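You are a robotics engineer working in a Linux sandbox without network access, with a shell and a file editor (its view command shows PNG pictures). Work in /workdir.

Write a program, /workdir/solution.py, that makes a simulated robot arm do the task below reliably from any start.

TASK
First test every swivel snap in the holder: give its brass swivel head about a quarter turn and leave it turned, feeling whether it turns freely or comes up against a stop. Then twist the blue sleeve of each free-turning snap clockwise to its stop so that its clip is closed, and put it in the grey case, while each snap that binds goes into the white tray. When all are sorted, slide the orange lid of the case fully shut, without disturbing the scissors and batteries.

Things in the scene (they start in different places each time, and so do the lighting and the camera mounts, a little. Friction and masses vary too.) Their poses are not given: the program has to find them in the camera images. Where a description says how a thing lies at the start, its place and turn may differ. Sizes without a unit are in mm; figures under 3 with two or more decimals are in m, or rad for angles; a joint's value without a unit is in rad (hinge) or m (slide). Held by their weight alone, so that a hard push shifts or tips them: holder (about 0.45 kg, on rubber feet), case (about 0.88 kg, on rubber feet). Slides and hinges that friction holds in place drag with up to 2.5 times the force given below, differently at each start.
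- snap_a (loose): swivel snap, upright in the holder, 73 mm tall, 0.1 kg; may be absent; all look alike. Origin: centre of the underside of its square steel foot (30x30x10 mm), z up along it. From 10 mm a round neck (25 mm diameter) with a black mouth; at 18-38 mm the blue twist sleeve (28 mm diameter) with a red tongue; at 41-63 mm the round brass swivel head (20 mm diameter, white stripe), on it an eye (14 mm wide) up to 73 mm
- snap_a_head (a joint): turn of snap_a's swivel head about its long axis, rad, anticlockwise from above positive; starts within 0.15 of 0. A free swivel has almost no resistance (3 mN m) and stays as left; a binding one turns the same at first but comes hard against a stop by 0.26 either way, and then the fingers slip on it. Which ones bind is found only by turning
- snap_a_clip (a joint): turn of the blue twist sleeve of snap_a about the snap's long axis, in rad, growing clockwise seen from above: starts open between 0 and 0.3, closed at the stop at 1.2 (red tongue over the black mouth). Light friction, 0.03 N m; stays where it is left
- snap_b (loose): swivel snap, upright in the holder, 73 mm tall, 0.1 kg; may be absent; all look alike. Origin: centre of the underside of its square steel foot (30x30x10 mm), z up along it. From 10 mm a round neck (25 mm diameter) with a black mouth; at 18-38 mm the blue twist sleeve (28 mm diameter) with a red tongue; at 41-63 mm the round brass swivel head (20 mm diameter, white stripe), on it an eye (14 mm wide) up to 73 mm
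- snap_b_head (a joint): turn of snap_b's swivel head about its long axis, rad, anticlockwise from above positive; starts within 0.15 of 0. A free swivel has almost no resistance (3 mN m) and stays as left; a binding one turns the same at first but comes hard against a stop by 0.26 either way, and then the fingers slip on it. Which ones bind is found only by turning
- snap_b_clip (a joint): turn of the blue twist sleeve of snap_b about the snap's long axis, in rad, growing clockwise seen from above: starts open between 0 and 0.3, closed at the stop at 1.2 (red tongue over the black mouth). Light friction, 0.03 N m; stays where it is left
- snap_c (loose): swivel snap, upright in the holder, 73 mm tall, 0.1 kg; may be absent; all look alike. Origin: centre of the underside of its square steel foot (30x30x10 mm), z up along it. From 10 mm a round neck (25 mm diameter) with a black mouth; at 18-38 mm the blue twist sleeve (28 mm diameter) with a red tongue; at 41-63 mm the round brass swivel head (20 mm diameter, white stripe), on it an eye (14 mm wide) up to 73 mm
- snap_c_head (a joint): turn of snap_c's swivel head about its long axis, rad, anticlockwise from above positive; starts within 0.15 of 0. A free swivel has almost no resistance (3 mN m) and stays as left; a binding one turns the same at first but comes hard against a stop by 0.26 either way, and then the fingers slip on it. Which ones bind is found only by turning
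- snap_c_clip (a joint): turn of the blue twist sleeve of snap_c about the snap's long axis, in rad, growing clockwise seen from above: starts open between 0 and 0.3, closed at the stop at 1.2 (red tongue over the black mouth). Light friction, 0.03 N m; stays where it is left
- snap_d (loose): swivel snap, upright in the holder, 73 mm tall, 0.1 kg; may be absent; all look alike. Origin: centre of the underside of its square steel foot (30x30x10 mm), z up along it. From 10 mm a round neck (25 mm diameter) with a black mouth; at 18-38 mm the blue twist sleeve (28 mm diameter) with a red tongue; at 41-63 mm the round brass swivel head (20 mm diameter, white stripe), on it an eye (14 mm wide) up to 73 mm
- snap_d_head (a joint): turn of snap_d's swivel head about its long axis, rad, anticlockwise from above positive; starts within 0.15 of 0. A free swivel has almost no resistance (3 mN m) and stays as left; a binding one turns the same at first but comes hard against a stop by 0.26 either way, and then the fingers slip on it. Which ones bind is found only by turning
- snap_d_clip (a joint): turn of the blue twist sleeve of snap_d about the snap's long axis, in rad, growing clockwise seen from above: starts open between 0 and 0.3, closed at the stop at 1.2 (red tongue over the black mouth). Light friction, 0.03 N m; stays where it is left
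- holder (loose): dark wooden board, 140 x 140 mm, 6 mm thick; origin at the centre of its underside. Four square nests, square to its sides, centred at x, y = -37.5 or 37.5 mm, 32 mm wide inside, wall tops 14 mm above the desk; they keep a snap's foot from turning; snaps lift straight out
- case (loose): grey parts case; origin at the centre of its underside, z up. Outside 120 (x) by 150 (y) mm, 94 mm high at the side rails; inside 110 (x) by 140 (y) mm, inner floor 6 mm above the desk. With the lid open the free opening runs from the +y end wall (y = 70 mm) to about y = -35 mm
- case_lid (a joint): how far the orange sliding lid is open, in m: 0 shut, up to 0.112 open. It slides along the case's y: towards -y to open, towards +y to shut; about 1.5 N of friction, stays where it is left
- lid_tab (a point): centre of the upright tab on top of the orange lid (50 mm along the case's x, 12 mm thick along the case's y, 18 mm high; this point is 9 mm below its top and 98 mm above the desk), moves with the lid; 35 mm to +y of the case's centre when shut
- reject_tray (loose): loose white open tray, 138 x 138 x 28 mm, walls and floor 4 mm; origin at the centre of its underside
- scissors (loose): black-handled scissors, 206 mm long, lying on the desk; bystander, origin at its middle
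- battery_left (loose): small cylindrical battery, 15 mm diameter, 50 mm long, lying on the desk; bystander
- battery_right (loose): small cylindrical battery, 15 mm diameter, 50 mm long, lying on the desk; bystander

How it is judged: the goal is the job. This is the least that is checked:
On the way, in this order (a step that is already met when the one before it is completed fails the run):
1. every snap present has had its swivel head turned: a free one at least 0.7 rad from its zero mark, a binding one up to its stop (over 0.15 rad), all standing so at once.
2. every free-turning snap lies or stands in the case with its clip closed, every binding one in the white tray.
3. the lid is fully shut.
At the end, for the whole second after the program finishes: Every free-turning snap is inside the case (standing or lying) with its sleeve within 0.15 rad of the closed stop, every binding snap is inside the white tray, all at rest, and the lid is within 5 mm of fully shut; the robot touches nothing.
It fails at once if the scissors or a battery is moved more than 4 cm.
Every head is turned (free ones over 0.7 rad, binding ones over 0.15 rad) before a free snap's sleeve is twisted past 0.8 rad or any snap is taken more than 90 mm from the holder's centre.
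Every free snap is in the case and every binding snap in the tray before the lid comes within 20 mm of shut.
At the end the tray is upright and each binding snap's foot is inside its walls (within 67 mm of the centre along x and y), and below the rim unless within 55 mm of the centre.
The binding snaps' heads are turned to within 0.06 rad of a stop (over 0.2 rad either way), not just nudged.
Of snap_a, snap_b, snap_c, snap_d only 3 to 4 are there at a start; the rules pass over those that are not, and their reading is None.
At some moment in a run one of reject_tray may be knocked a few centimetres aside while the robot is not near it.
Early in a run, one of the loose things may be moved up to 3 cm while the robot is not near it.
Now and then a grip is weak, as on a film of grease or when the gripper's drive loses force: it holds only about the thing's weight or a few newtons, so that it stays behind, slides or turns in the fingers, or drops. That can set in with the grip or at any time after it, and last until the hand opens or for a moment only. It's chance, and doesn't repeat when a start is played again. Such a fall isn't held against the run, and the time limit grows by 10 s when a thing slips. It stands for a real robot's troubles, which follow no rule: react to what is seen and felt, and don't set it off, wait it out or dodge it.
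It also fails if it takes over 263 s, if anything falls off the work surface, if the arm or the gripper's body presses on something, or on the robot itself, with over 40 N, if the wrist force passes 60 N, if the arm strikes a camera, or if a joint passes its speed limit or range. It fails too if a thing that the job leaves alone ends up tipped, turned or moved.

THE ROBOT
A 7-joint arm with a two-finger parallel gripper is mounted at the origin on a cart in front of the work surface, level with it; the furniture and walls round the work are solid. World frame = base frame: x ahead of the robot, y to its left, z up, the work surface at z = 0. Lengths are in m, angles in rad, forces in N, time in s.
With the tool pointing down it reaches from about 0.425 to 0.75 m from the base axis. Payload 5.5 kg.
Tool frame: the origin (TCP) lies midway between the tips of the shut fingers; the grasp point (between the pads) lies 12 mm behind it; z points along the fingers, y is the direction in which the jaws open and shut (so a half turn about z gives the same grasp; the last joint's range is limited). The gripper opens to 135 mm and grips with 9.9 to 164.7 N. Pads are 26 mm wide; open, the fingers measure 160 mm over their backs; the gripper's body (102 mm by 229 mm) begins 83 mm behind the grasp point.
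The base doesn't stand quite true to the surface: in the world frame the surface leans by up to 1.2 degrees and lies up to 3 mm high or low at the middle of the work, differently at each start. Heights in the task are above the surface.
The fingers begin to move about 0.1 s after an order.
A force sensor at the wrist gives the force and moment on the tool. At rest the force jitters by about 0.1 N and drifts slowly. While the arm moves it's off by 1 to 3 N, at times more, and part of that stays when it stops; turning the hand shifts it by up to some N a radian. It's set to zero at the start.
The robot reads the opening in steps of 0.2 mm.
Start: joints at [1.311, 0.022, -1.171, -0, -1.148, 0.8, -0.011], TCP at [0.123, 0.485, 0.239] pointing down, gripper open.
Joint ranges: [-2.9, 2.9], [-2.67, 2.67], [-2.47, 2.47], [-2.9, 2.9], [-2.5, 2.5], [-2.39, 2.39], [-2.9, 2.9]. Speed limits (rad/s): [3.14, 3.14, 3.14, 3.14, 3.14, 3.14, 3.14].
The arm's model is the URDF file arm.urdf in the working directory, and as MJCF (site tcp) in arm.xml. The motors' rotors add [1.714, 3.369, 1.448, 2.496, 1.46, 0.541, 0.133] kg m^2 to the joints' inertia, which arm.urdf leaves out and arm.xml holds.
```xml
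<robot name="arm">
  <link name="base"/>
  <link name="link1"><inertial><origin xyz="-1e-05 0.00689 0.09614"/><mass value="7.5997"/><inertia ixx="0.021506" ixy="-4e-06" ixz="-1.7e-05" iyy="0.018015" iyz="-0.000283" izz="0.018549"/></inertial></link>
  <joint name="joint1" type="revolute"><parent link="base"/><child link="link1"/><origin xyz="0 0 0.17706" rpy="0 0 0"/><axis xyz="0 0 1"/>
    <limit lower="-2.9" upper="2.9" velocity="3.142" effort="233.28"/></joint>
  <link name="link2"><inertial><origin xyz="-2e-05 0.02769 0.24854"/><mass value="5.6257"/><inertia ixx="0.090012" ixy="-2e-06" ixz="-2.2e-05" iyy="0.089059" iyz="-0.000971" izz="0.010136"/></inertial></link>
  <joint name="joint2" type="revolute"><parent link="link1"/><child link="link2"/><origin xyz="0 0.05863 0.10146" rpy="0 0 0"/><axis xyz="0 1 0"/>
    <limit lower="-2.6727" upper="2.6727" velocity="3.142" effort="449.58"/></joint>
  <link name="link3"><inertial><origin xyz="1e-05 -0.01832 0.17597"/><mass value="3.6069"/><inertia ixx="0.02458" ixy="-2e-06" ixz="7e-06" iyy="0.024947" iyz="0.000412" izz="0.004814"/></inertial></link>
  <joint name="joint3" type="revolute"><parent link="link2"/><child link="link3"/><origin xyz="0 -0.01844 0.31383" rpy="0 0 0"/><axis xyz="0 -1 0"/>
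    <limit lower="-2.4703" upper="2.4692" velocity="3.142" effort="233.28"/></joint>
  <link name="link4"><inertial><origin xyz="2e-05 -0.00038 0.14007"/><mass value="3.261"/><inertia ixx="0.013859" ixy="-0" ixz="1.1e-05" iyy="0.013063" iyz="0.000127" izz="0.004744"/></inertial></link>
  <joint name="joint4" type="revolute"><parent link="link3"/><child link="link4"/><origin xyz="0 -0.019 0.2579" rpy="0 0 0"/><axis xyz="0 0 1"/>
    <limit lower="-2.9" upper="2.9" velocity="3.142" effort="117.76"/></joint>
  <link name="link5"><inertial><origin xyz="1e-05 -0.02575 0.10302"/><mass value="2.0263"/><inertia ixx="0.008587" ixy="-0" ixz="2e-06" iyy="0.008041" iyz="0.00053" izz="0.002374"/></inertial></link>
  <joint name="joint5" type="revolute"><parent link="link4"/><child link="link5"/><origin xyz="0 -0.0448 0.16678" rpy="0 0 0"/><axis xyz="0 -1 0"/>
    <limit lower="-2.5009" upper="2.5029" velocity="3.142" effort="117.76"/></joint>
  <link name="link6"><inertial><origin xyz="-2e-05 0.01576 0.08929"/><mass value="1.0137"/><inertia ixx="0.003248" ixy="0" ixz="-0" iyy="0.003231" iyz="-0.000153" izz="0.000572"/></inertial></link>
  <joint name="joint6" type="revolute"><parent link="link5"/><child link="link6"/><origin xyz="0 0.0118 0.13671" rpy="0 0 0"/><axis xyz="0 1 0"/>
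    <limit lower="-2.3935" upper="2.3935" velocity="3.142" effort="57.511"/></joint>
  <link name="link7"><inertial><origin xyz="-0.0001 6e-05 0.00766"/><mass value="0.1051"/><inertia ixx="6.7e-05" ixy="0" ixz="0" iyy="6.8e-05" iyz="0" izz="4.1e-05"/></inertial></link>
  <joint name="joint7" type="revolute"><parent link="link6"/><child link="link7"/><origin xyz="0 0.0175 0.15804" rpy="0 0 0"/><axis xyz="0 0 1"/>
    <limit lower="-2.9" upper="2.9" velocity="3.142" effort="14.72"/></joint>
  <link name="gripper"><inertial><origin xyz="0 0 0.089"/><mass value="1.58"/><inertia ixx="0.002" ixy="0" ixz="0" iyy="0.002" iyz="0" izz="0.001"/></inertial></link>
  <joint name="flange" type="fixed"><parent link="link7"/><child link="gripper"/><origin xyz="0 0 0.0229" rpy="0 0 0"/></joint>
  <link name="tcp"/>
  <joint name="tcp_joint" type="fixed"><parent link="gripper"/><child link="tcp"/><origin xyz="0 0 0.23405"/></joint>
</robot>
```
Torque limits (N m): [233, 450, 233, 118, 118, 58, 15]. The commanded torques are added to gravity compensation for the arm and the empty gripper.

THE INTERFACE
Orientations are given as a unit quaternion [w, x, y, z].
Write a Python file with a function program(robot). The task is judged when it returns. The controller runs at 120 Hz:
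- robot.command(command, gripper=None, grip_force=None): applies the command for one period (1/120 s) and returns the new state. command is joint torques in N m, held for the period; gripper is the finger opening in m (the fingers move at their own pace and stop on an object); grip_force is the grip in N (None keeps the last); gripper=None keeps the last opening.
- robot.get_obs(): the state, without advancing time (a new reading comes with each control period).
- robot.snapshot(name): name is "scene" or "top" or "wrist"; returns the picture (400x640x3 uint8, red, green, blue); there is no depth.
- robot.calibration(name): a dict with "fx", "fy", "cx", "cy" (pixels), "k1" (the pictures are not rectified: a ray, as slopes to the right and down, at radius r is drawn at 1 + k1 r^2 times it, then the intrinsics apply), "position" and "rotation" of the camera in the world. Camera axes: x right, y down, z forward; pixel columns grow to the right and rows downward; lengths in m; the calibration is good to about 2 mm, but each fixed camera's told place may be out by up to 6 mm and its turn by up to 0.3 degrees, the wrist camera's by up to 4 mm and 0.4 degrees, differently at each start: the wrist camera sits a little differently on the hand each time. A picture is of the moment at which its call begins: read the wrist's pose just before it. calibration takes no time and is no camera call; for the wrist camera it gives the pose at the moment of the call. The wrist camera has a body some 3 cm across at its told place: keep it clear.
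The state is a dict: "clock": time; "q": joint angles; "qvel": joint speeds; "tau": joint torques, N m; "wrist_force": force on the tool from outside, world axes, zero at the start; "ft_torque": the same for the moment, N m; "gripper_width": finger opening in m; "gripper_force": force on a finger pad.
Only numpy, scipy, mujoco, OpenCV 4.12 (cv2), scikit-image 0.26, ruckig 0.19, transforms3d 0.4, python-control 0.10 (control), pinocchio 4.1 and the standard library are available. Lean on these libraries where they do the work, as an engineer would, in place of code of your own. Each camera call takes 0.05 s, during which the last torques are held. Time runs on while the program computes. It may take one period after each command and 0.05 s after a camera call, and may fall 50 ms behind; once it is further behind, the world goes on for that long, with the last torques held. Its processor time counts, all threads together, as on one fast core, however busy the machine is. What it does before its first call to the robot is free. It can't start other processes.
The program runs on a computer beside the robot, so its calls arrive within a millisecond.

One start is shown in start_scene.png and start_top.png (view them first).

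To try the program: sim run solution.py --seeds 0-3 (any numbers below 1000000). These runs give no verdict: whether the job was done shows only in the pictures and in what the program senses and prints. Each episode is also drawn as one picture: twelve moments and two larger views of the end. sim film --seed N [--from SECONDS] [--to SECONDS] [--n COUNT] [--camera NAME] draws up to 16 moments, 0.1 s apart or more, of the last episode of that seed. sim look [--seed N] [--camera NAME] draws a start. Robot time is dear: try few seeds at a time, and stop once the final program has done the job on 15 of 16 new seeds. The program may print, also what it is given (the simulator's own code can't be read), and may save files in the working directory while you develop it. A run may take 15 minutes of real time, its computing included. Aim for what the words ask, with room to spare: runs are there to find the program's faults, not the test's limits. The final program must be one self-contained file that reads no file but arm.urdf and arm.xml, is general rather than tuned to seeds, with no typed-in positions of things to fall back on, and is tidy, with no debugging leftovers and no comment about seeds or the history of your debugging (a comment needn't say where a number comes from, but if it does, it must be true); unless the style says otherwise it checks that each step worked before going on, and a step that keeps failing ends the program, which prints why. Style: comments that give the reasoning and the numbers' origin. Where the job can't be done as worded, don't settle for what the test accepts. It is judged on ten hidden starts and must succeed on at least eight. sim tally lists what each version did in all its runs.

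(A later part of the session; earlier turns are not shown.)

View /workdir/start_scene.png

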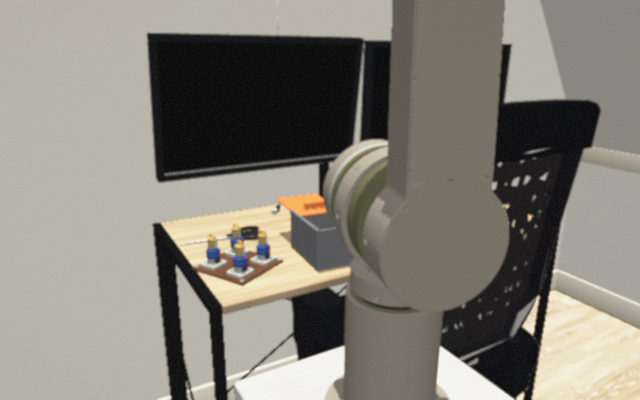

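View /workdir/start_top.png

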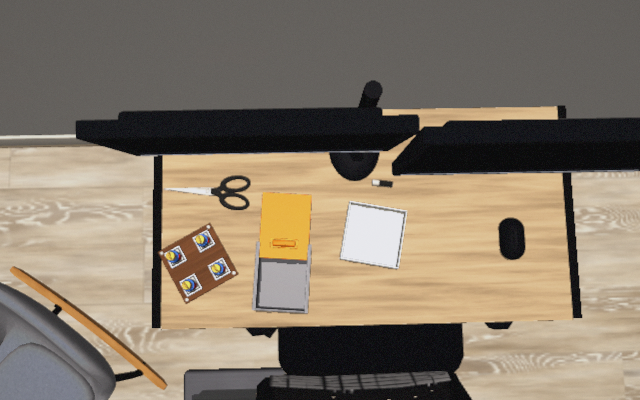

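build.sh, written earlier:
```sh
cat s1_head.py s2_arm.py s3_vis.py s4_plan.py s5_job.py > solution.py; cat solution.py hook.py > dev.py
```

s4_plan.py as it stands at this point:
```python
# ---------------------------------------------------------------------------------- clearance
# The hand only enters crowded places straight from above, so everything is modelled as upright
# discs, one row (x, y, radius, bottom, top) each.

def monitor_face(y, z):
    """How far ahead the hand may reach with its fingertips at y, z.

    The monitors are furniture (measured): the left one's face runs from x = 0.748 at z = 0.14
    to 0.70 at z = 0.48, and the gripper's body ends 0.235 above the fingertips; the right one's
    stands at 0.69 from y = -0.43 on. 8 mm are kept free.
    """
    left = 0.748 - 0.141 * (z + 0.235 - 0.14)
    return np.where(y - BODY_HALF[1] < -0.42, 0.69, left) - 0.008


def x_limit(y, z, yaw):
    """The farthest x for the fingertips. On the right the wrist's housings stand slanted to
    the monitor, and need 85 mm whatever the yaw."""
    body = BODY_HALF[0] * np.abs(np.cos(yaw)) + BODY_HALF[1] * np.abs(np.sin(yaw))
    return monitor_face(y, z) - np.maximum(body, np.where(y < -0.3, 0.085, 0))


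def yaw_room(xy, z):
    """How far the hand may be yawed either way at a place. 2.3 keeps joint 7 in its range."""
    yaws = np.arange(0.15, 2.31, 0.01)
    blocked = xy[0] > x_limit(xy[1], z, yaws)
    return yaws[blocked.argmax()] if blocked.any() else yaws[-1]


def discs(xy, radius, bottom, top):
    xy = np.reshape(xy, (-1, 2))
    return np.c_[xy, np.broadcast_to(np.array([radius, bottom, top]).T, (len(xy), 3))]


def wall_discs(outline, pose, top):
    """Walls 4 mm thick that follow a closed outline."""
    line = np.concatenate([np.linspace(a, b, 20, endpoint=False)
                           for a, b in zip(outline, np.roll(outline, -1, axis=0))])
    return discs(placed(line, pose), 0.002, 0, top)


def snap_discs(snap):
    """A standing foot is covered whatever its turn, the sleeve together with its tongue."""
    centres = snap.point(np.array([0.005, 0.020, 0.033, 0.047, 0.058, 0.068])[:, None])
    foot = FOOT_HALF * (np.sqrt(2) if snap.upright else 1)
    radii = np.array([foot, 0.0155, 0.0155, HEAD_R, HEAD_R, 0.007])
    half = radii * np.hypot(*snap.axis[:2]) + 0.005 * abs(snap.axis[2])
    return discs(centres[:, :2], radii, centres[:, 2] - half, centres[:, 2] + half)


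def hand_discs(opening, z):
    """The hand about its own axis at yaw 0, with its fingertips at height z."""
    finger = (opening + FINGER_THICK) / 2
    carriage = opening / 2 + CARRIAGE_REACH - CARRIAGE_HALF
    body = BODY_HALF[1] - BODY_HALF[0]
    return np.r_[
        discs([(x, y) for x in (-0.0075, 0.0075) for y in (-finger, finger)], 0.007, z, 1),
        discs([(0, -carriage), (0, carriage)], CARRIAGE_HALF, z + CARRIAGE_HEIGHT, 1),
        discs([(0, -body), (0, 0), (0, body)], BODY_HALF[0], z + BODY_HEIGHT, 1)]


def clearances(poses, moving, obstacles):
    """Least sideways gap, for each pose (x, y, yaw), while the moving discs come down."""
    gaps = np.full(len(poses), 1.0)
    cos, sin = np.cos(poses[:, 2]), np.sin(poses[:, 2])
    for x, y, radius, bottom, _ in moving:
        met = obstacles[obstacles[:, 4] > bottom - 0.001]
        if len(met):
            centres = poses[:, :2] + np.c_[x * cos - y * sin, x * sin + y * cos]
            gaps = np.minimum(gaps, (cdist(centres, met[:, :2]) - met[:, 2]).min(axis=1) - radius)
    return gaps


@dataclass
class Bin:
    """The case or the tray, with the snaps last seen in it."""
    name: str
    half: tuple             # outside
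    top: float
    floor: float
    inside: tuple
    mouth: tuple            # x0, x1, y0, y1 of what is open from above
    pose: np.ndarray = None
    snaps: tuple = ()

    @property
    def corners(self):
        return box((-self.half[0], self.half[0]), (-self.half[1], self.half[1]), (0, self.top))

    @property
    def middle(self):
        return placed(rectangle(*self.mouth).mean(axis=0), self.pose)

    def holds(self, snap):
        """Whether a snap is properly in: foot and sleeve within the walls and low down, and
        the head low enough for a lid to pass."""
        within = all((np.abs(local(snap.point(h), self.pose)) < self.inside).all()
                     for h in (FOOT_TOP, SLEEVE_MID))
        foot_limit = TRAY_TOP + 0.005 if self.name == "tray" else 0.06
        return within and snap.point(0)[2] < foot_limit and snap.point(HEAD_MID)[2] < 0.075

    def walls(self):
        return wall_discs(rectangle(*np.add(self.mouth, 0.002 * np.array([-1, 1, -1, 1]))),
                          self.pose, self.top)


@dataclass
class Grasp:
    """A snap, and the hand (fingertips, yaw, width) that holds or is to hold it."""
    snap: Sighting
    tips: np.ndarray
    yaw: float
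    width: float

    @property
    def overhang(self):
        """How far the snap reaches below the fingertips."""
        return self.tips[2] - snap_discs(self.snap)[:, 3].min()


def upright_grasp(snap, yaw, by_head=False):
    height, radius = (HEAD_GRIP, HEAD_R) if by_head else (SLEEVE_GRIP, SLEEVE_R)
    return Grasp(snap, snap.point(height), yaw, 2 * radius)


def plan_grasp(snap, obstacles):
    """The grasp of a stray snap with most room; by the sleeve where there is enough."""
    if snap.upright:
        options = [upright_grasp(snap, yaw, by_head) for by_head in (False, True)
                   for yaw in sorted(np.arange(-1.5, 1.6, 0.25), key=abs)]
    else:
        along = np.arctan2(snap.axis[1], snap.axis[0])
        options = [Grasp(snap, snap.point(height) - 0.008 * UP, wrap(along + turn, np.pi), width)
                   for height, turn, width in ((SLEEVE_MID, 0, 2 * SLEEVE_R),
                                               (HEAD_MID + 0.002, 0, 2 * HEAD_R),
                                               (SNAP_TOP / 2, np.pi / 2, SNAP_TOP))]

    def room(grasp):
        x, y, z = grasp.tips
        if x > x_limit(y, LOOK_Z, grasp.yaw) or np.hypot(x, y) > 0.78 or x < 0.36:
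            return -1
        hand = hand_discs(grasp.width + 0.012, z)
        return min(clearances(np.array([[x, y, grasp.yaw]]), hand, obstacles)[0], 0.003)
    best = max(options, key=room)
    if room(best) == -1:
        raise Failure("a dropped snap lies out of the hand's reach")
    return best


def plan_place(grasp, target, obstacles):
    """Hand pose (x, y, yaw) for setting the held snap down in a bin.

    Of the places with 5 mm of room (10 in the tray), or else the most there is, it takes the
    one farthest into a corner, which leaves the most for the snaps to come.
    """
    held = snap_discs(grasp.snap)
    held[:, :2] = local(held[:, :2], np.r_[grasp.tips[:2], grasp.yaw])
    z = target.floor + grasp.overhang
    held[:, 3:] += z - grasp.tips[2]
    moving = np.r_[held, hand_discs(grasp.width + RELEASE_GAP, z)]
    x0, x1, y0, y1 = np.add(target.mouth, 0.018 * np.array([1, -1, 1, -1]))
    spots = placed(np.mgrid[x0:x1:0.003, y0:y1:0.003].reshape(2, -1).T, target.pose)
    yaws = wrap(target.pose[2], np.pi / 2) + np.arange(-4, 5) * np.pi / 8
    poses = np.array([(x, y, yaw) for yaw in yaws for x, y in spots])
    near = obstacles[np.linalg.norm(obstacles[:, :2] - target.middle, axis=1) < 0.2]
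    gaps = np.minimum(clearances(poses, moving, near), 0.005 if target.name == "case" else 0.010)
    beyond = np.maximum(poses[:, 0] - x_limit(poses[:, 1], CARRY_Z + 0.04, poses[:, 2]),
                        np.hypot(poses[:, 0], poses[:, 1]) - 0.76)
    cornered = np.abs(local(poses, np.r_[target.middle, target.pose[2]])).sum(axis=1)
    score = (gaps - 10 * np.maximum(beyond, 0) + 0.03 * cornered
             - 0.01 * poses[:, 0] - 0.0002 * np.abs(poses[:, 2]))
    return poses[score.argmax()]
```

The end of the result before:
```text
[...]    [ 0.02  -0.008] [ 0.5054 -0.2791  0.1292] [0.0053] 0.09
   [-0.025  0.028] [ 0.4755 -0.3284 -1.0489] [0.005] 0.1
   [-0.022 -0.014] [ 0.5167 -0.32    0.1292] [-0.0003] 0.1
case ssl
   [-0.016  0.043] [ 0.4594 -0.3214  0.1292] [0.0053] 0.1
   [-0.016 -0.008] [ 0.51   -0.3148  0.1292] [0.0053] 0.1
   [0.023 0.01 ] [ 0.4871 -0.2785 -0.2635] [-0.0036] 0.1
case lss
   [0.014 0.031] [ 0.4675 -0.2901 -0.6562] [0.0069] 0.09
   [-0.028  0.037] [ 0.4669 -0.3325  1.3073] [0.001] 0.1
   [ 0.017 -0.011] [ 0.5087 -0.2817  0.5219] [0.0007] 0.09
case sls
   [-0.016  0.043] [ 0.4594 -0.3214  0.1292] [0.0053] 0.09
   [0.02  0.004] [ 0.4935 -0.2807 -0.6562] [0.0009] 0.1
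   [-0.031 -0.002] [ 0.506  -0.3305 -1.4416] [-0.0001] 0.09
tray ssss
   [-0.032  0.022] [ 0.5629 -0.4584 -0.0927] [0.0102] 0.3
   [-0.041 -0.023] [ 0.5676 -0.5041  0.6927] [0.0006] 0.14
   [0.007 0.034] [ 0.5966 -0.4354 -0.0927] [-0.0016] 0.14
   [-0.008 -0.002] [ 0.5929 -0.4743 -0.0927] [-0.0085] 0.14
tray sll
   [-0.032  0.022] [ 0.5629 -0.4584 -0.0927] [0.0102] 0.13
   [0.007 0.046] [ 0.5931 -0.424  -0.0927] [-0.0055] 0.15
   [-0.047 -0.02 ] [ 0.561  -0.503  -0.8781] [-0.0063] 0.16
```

```bash
cd /workdir; python3 - <<'E'
s=open('s4_plan.py').read()
s=s.replace('0.005 if target.name == "case" else 0.010','0.005').replace("5 mm of room (10 in the tray)","5 mm of room")
open('s4_plan.py','w').write(s)
E
sh build.sh; time sim run dev.py --seeds 0
```

```text
seed 0: ran (105.92 s, 0.89 s of it while the program computed)
  peaks (forces smoothed over 0.04 s; joint_speed as a share of its limit): {'wrist_N': 17.29, 'joint_speed': 0.7}
  printed:
       7.4 s  snaps in nests [0, 1, 2, 3]
      13.0 s  snap 0: a stop felt, stripe at 0.33 rad
      20.0 s  snap 1: no stop felt, stripe at 1.48 rad
      26.3 s  snap 2: a stop felt, stripe at 0.33 rad
      33.4 s  snap 3: no stop felt, stripe at 1.69 rad
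      51.7 s  snap 0 is in the tray
      65.5 s  snap 2 is in the tray
      73.8 s  snap 1: a stop felt, tongue at -0.09 rad
      81.7 s  snap 1 is in the case
      88.3 s  snap 3: a stop felt, tongue at -0.21 rad
      96.1 s  snap 3 is in the case
      97.0 s  the lid is 108.7 mm open
     104.5 s  the lid is 0.9 mm open
     104.5 s  done
    holder [ 0.4912 -0.1133 -0.7402] case [ 0.4965 -0.3035  1.7175] tray [ 0.4813 -0.5402  0.562 ] desk [ 0.0104 -0.0003  0.0064] mount [ 0.0013 -0.0018  0.0005  0.0018  0.0046  0.0025] fr [1.1  1.06 1.05 1.05 1.04 1.05 1.06]
    d/run_736180.pkl
seed 0 drawn, picture: /workdir/pics/film_3_0.png
1 run

real	4m32.463s
user	0m0.022s
sys	0m0.018s
```

```bash
cd /workdir; cat > plot.py <<'E'
import pickle,sys,numpy as np,cv2
import matplotlib; matplotlib.use('Agg'); import matplotlib.pyplot as P
S,L=pickle.load(open(sys.argv[1],'rb'));a,b=map(float,sys.argv[2:4]);L=L[(L[:,0]>a)&(L[:,0]<b)]
f,ax=P.subplots(6,1,figsize=(20,13),sharex=True);t=L[:,0]
ax[0].plot(t,L[:,3],t,L[:,13]);ax[0].set_ylabel('z,w');ax[1].plot(t,L[:,4]);ax[1].set_ylabel('yaw');ax[2].plot(t,L[:,7:10]);ax[3].plot(t,L[:,12]);ax[3].set_ylabel('tz');ax[4].plot(t,L[:,14]);ax[5].plot(t,L[:,15:22]*1e3)
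for x in ax:x.grid()
P.tight_layout();P.savefig('m2.png',dpi=90)
E
cat > ims.py <<'E'
import pickle,sys,numpy as np,cv2
S,L=pickle.load(open(sys.argv[1],'rb'));a,b=map(float,sys.argv[2:4]);k=float(sys.argv[4]) if len(sys.argv)>4 else .6
I=[cv2.putText(cv2.resize(s['im'][:345,:,::-1],None,fx=k,fy=k,interpolation=cv2.INTER_AREA),'%.1f'%s['t'],(5,20),0,.6,(0,0,255),2) for s in S if a<s['t']<b]
n=int(1920/I[0].shape[1])
while len(I)%n:I.append(I[0]*0)
cv2.imwrite('m.png',np.vstack([np.hstack(I[i:i+n]) for i in range(0,len(I),n)]))
E
python3 plot.py d/run_736180.pkl 8 106; python3 ims.py d/run_736180.pkl 0 200; python3 -c "
import pickle
S,L=pickle.load(open('d/run_736180.pkl','rb'))
for s in S[5:]:print(round(s['t'],1),s['holder'].round(4),s['case'].round(4),s['tray'].round(4))"
```

View /workdir/m.png

View /workdir/m2.png

View /workdir/pics/film_3_0.png

```text
8.1 [ 0.4935 -0.1109 -0.6667] [ 0.506 -0.298  1.65 ] [ 0.474 -0.51   0.607]
12.8 [ 0.4935 -0.1109 -0.667 ] [ 0.506 -0.298  1.65 ] [ 0.474 -0.51   0.607]
14.3 [ 0.4935 -0.1109 -0.667 ] [ 0.506 -0.298  1.65 ] [ 0.474 -0.51   0.607]
19.8 [ 0.4935 -0.1108 -0.6666] [ 0.506 -0.298  1.65 ] [ 0.474 -0.51   0.607]
21.3 [ 0.4935 -0.1108 -0.6666] [ 0.506 -0.298  1.65 ] [ 0.474 -0.51   0.607]
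26.1 [ 0.4935 -0.1109 -0.6671] [ 0.506 -0.298  1.65 ] [ 0.474 -0.51   0.607]
27.6 [ 0.4935 -0.1109 -0.6671] [ 0.506 -0.298  1.65 ] [ 0.474 -0.51   0.607]
33.2 [ 0.4935 -0.1108 -0.6667] [ 0.506 -0.298  1.65 ] [ 0.474 -0.51   0.607]
35.3 [ 0.4935 -0.1108 -0.6667] [ 0.506 -0.298  1.65 ] [ 0.474 -0.51   0.607]
36.2 [ 0.4935 -0.1108 -0.6667] [ 0.506 -0.298  1.65 ] [ 0.474 -0.51   0.607]
38.1 [ 0.4935 -0.1108 -0.6667] [ 0.506 -0.298  1.65 ] [ 0.4727 -0.5131  0.5891]
43.8 [ 0.4935 -0.1108 -0.6666] [ 0.506 -0.298  1.65 ] [ 0.4727 -0.5131  0.5891]
48.9 [ 0.4935 -0.1108 -0.6666] [ 0.506 -0.298  1.65 ] [ 0.4727 -0.5131  0.5891]
49.8 [ 0.4935 -0.1108 -0.6666] [ 0.506 -0.298  1.65 ] [ 0.4727 -0.5131  0.5891]
50.6 [ 0.4935 -0.1108 -0.6666] [ 0.506 -0.298  1.65 ] [ 0.4813 -0.54    0.5612]
51.6 [ 0.4935 -0.1108 -0.6666] [ 0.506 -0.298  1.65 ] [ 0.4813 -0.54    0.5612]
53.6 [ 0.4935 -0.1108 -0.6666] [ 0.506 -0.298  1.65 ] [ 0.4813 -0.5402  0.5618]
59.4 [ 0.4935 -0.1108 -0.6666] [ 0.506 -0.298  1.65 ] [ 0.4813 -0.5402  0.5618]
64.4 [ 0.4935 -0.1108 -0.6666] [ 0.506 -0.298  1.65 ] [ 0.4813 -0.5402  0.5618]
65.3 [ 0.4935 -0.1108 -0.6666] [ 0.506 -0.298  1.65 ] [ 0.4813 -0.5402  0.5618]
66.4 [ 0.4935 -0.1108 -0.6666] [ 0.506 -0.298  1.65 ] [ 0.4813 -0.5402  0.562 ]
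67.3 [ 0.4935 -0.1108 -0.6666] [ 0.506 -0.298  1.65 ] [ 0.4813 -0.5402  0.562 ]
68.5 [ 0.4935 -0.1108 -0.6666] [ 0.4995 -0.3025  1.7155] [ 0.4813 -0.5402  0.562 ]
73.7 [ 0.4936 -0.1108 -0.6667] [ 0.4995 -0.3025  1.7155] [ 0.4813 -0.5402  0.562 ]
80.6 [ 0.4936 -0.1108 -0.6667] [ 0.4995 -0.3025  1.7155] [ 0.4813 -0.5402  0.562 ]
81.5 [ 0.4936 -0.1108 -0.6667] [ 0.4995 -0.3025  1.7155] [ 0.4813 -0.5402  0.562 ]
82.7 [ 0.4936 -0.1108 -0.6667] [ 0.4996 -0.3025  1.715 ] [ 0.4813 -0.5402  0.562 ]
88.1 [ 0.4912 -0.1133 -0.7402] [ 0.4996 -0.3025  1.715 ] [ 0.4813 -0.5402  0.562 ]
95.0 [ 0.4912 -0.1133 -0.7402] [ 0.4996 -0.3025  1.715 ] [ 0.4813 -0.5402  0.562 ]
95.9 [ 0.4912 -0.1133 -0.7402] [ 0.4996 -0.3025  1.715 ] [ 0.4813 -0.5402  0.562 ]
96.8 [ 0.4912 -0.1133 -0.7402] [ 0.4996 -0.3025  1.7152] [ 0.4813 -0.5402  0.562 ]
104.3 [ 0.4912 -0.1133 -0.7402] [ 0.4995 -0.3026  1.7137] [ 0.4813 -0.5402  0.562 ]
```

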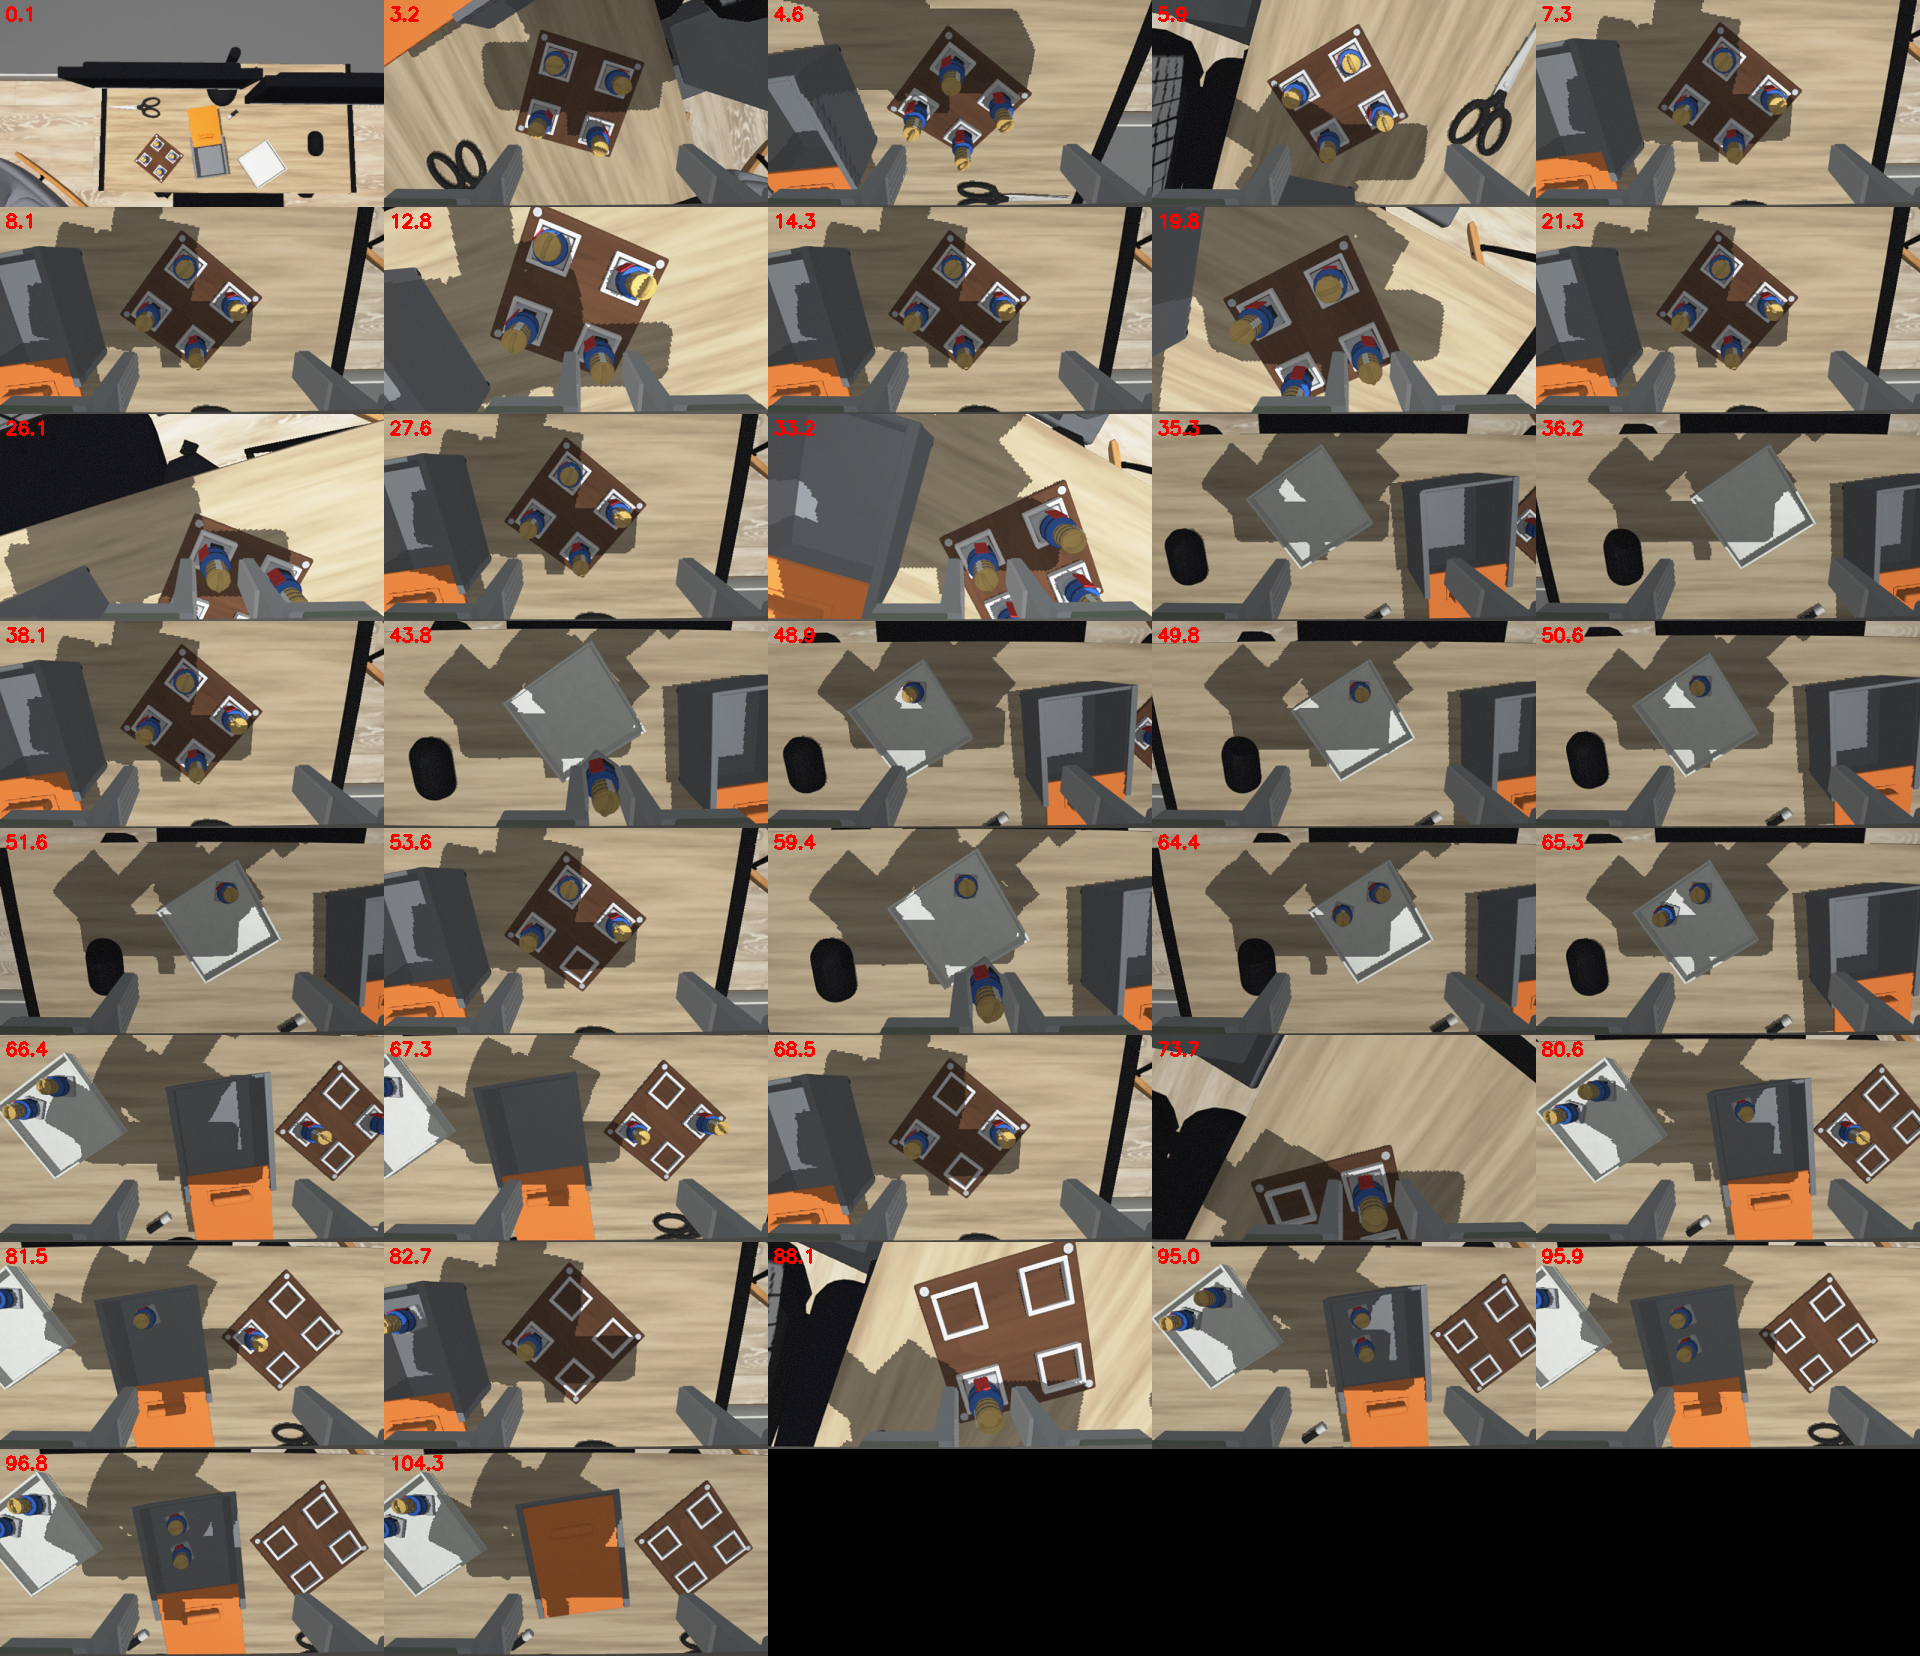

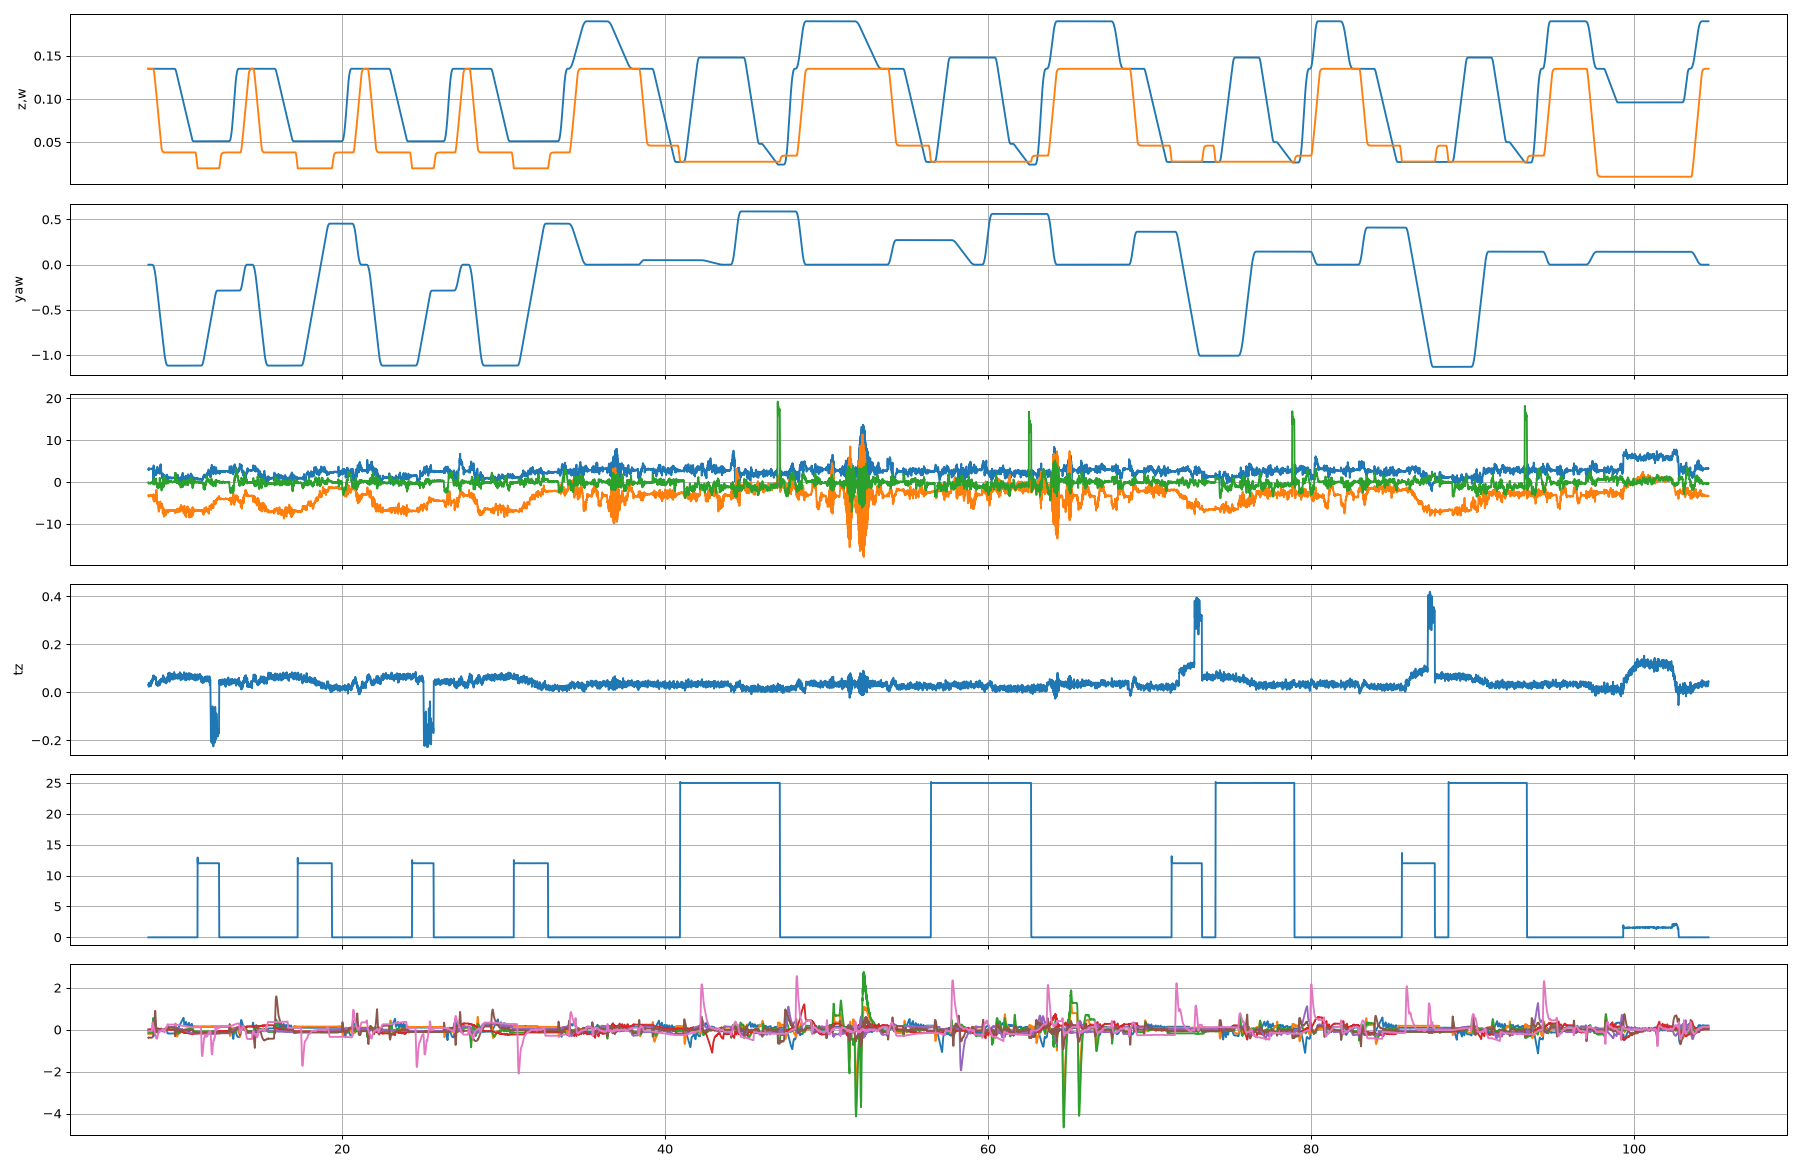

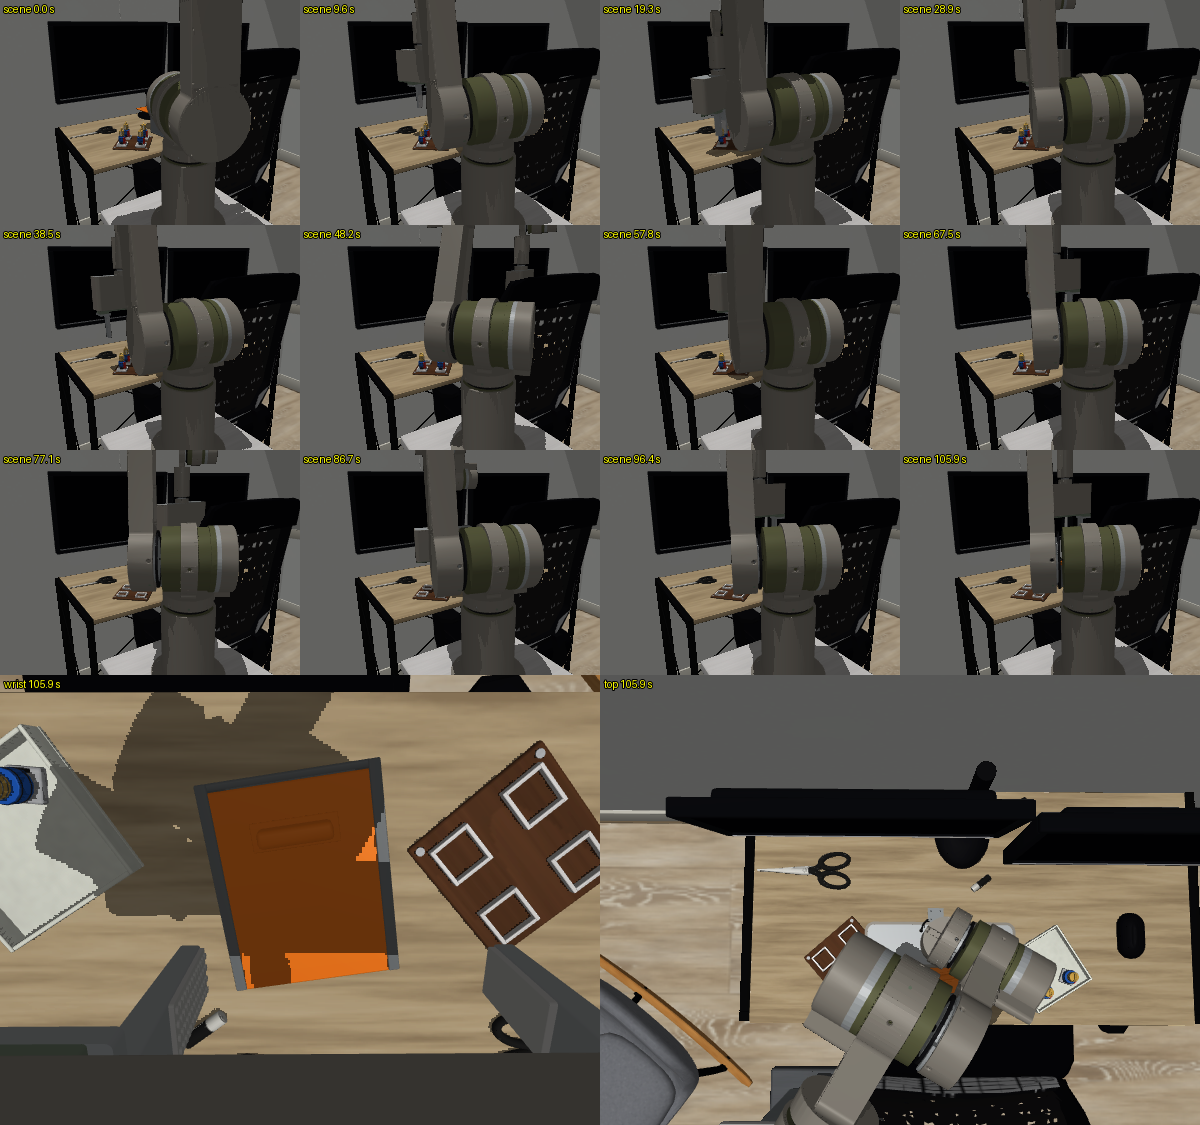

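```bash
cd /workdir; sim film --seed 0 --from 43.5 --to 49 --n 12 --camera wrist; python3 - <<'E'
import pickle,numpy as np
import matplotlib; matplotlib.use('Agg'); import matplotlib.pyplot as P
S,L=pickle.load(open('d/run_736180.pkl','rb'));t=L[:,0]
f,ax=P.subplots(3,2,figsize=(20,13));ax=ax.ravel()
def w(a,b): return L[(t>a)&(t<b)]
l=w(51.7,52.6);ax[0].plot(l[:,0],l[:,22:29],'.-');ax[0].legend(range(1,8))
l=w(71.5,73.4);ax[1].plot(l[:,0],l[:,12],'.-');l=w(11.4,12.6);ax[2].plot(l[:,0],l[:,12],'.-')
l=w(98,103.5);ax[3].plot(l[:,0],l[:,7:10]);ax[3].plot(l[:,0],l[:,14]);ax[4].plot(l[:,0],l[:,1])
l=w(46.7,47.4);ax[5].plot(l[:,3],l[:,9],'.-')
for a in ax:a.grid()
for a,b in((46,47.3),(62,62.8),(78,79),(92.5,93.4)):
    l=w(a,b);print(l[np.argmax(l[:,9]>3),3],l[:,3].min())
P.tight_layout();P.savefig('m2.png',dpi=90)
E
```

View /workdir/m2.png

```text
picture: /workdir/pics/part_0_0.png
0.024557755328135786 0.02396400532813579
0.024349421994802455 0.02396400532813579
0.02676608866146911 0.026380671994802443
0.02676608866146911 0.026380671994802443
```

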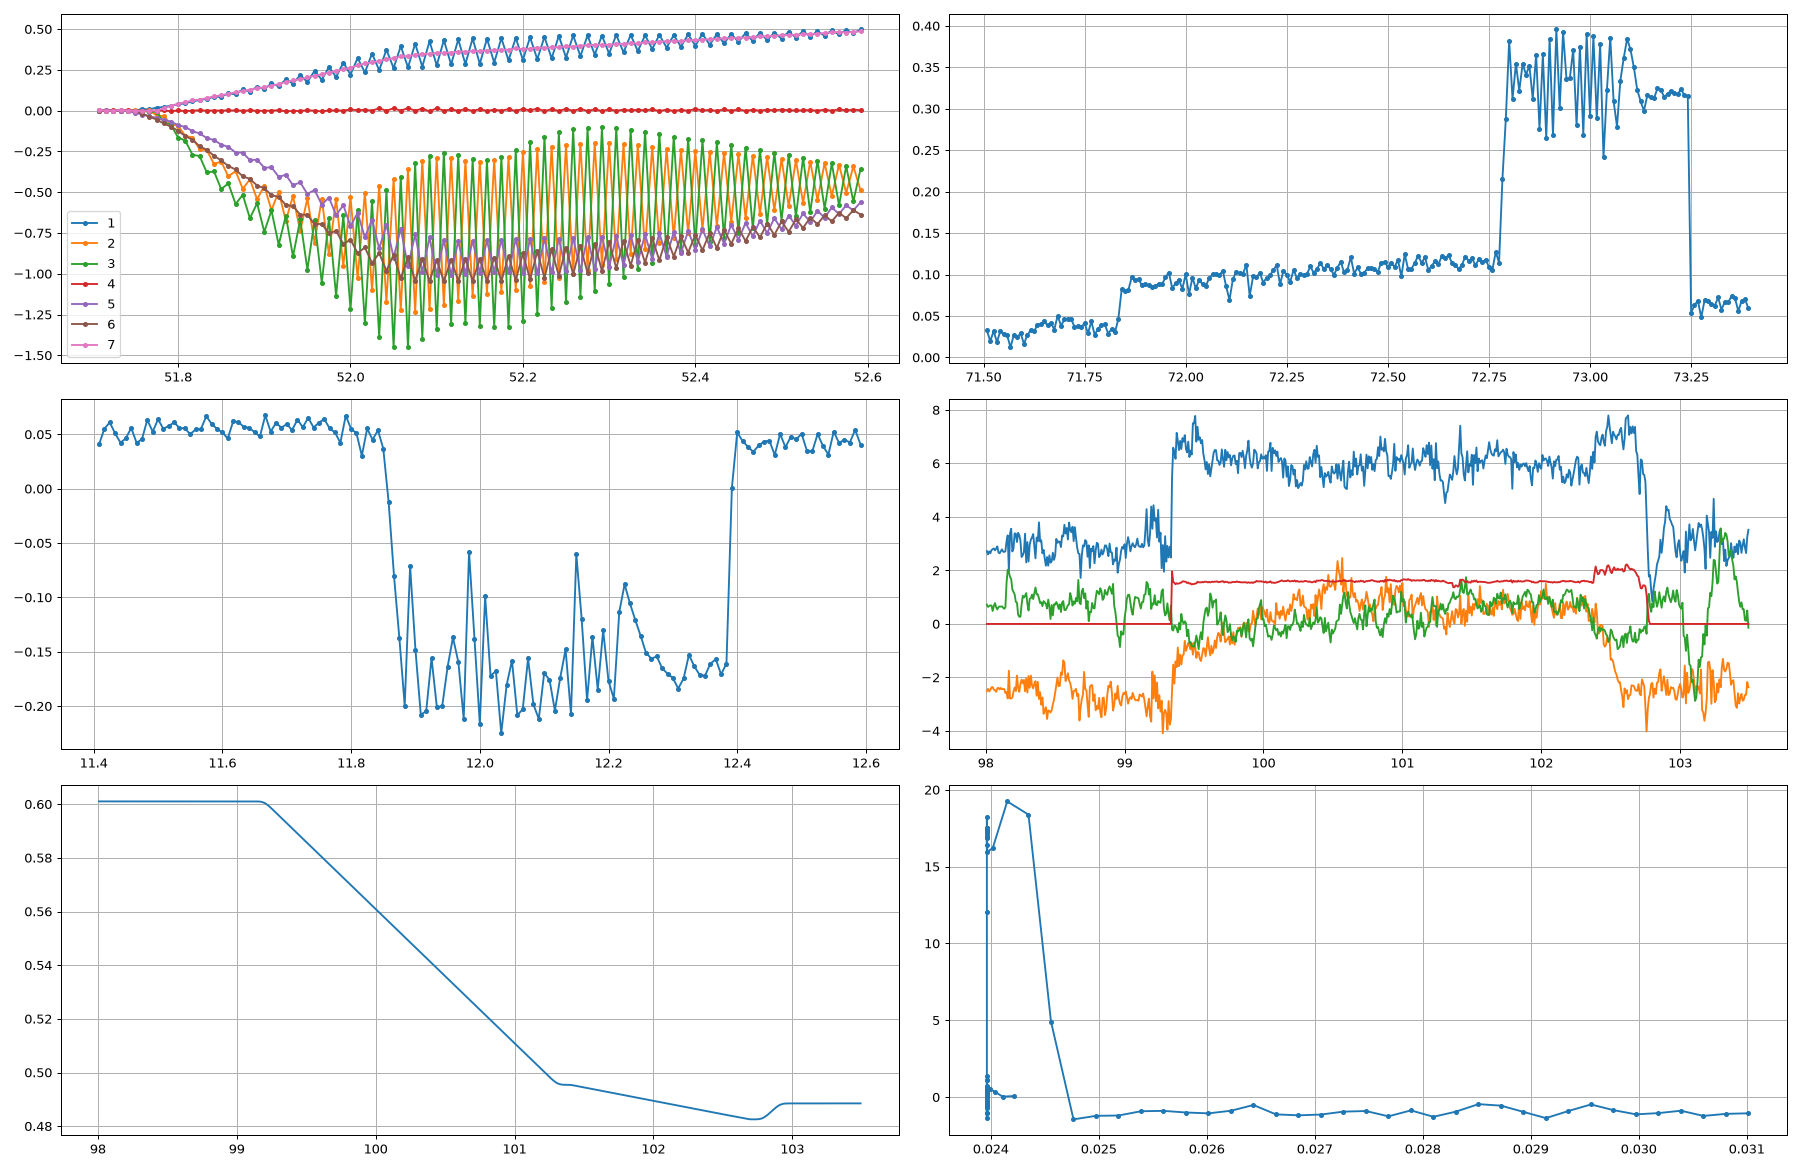

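View /workdir/pics/part_0_0.png

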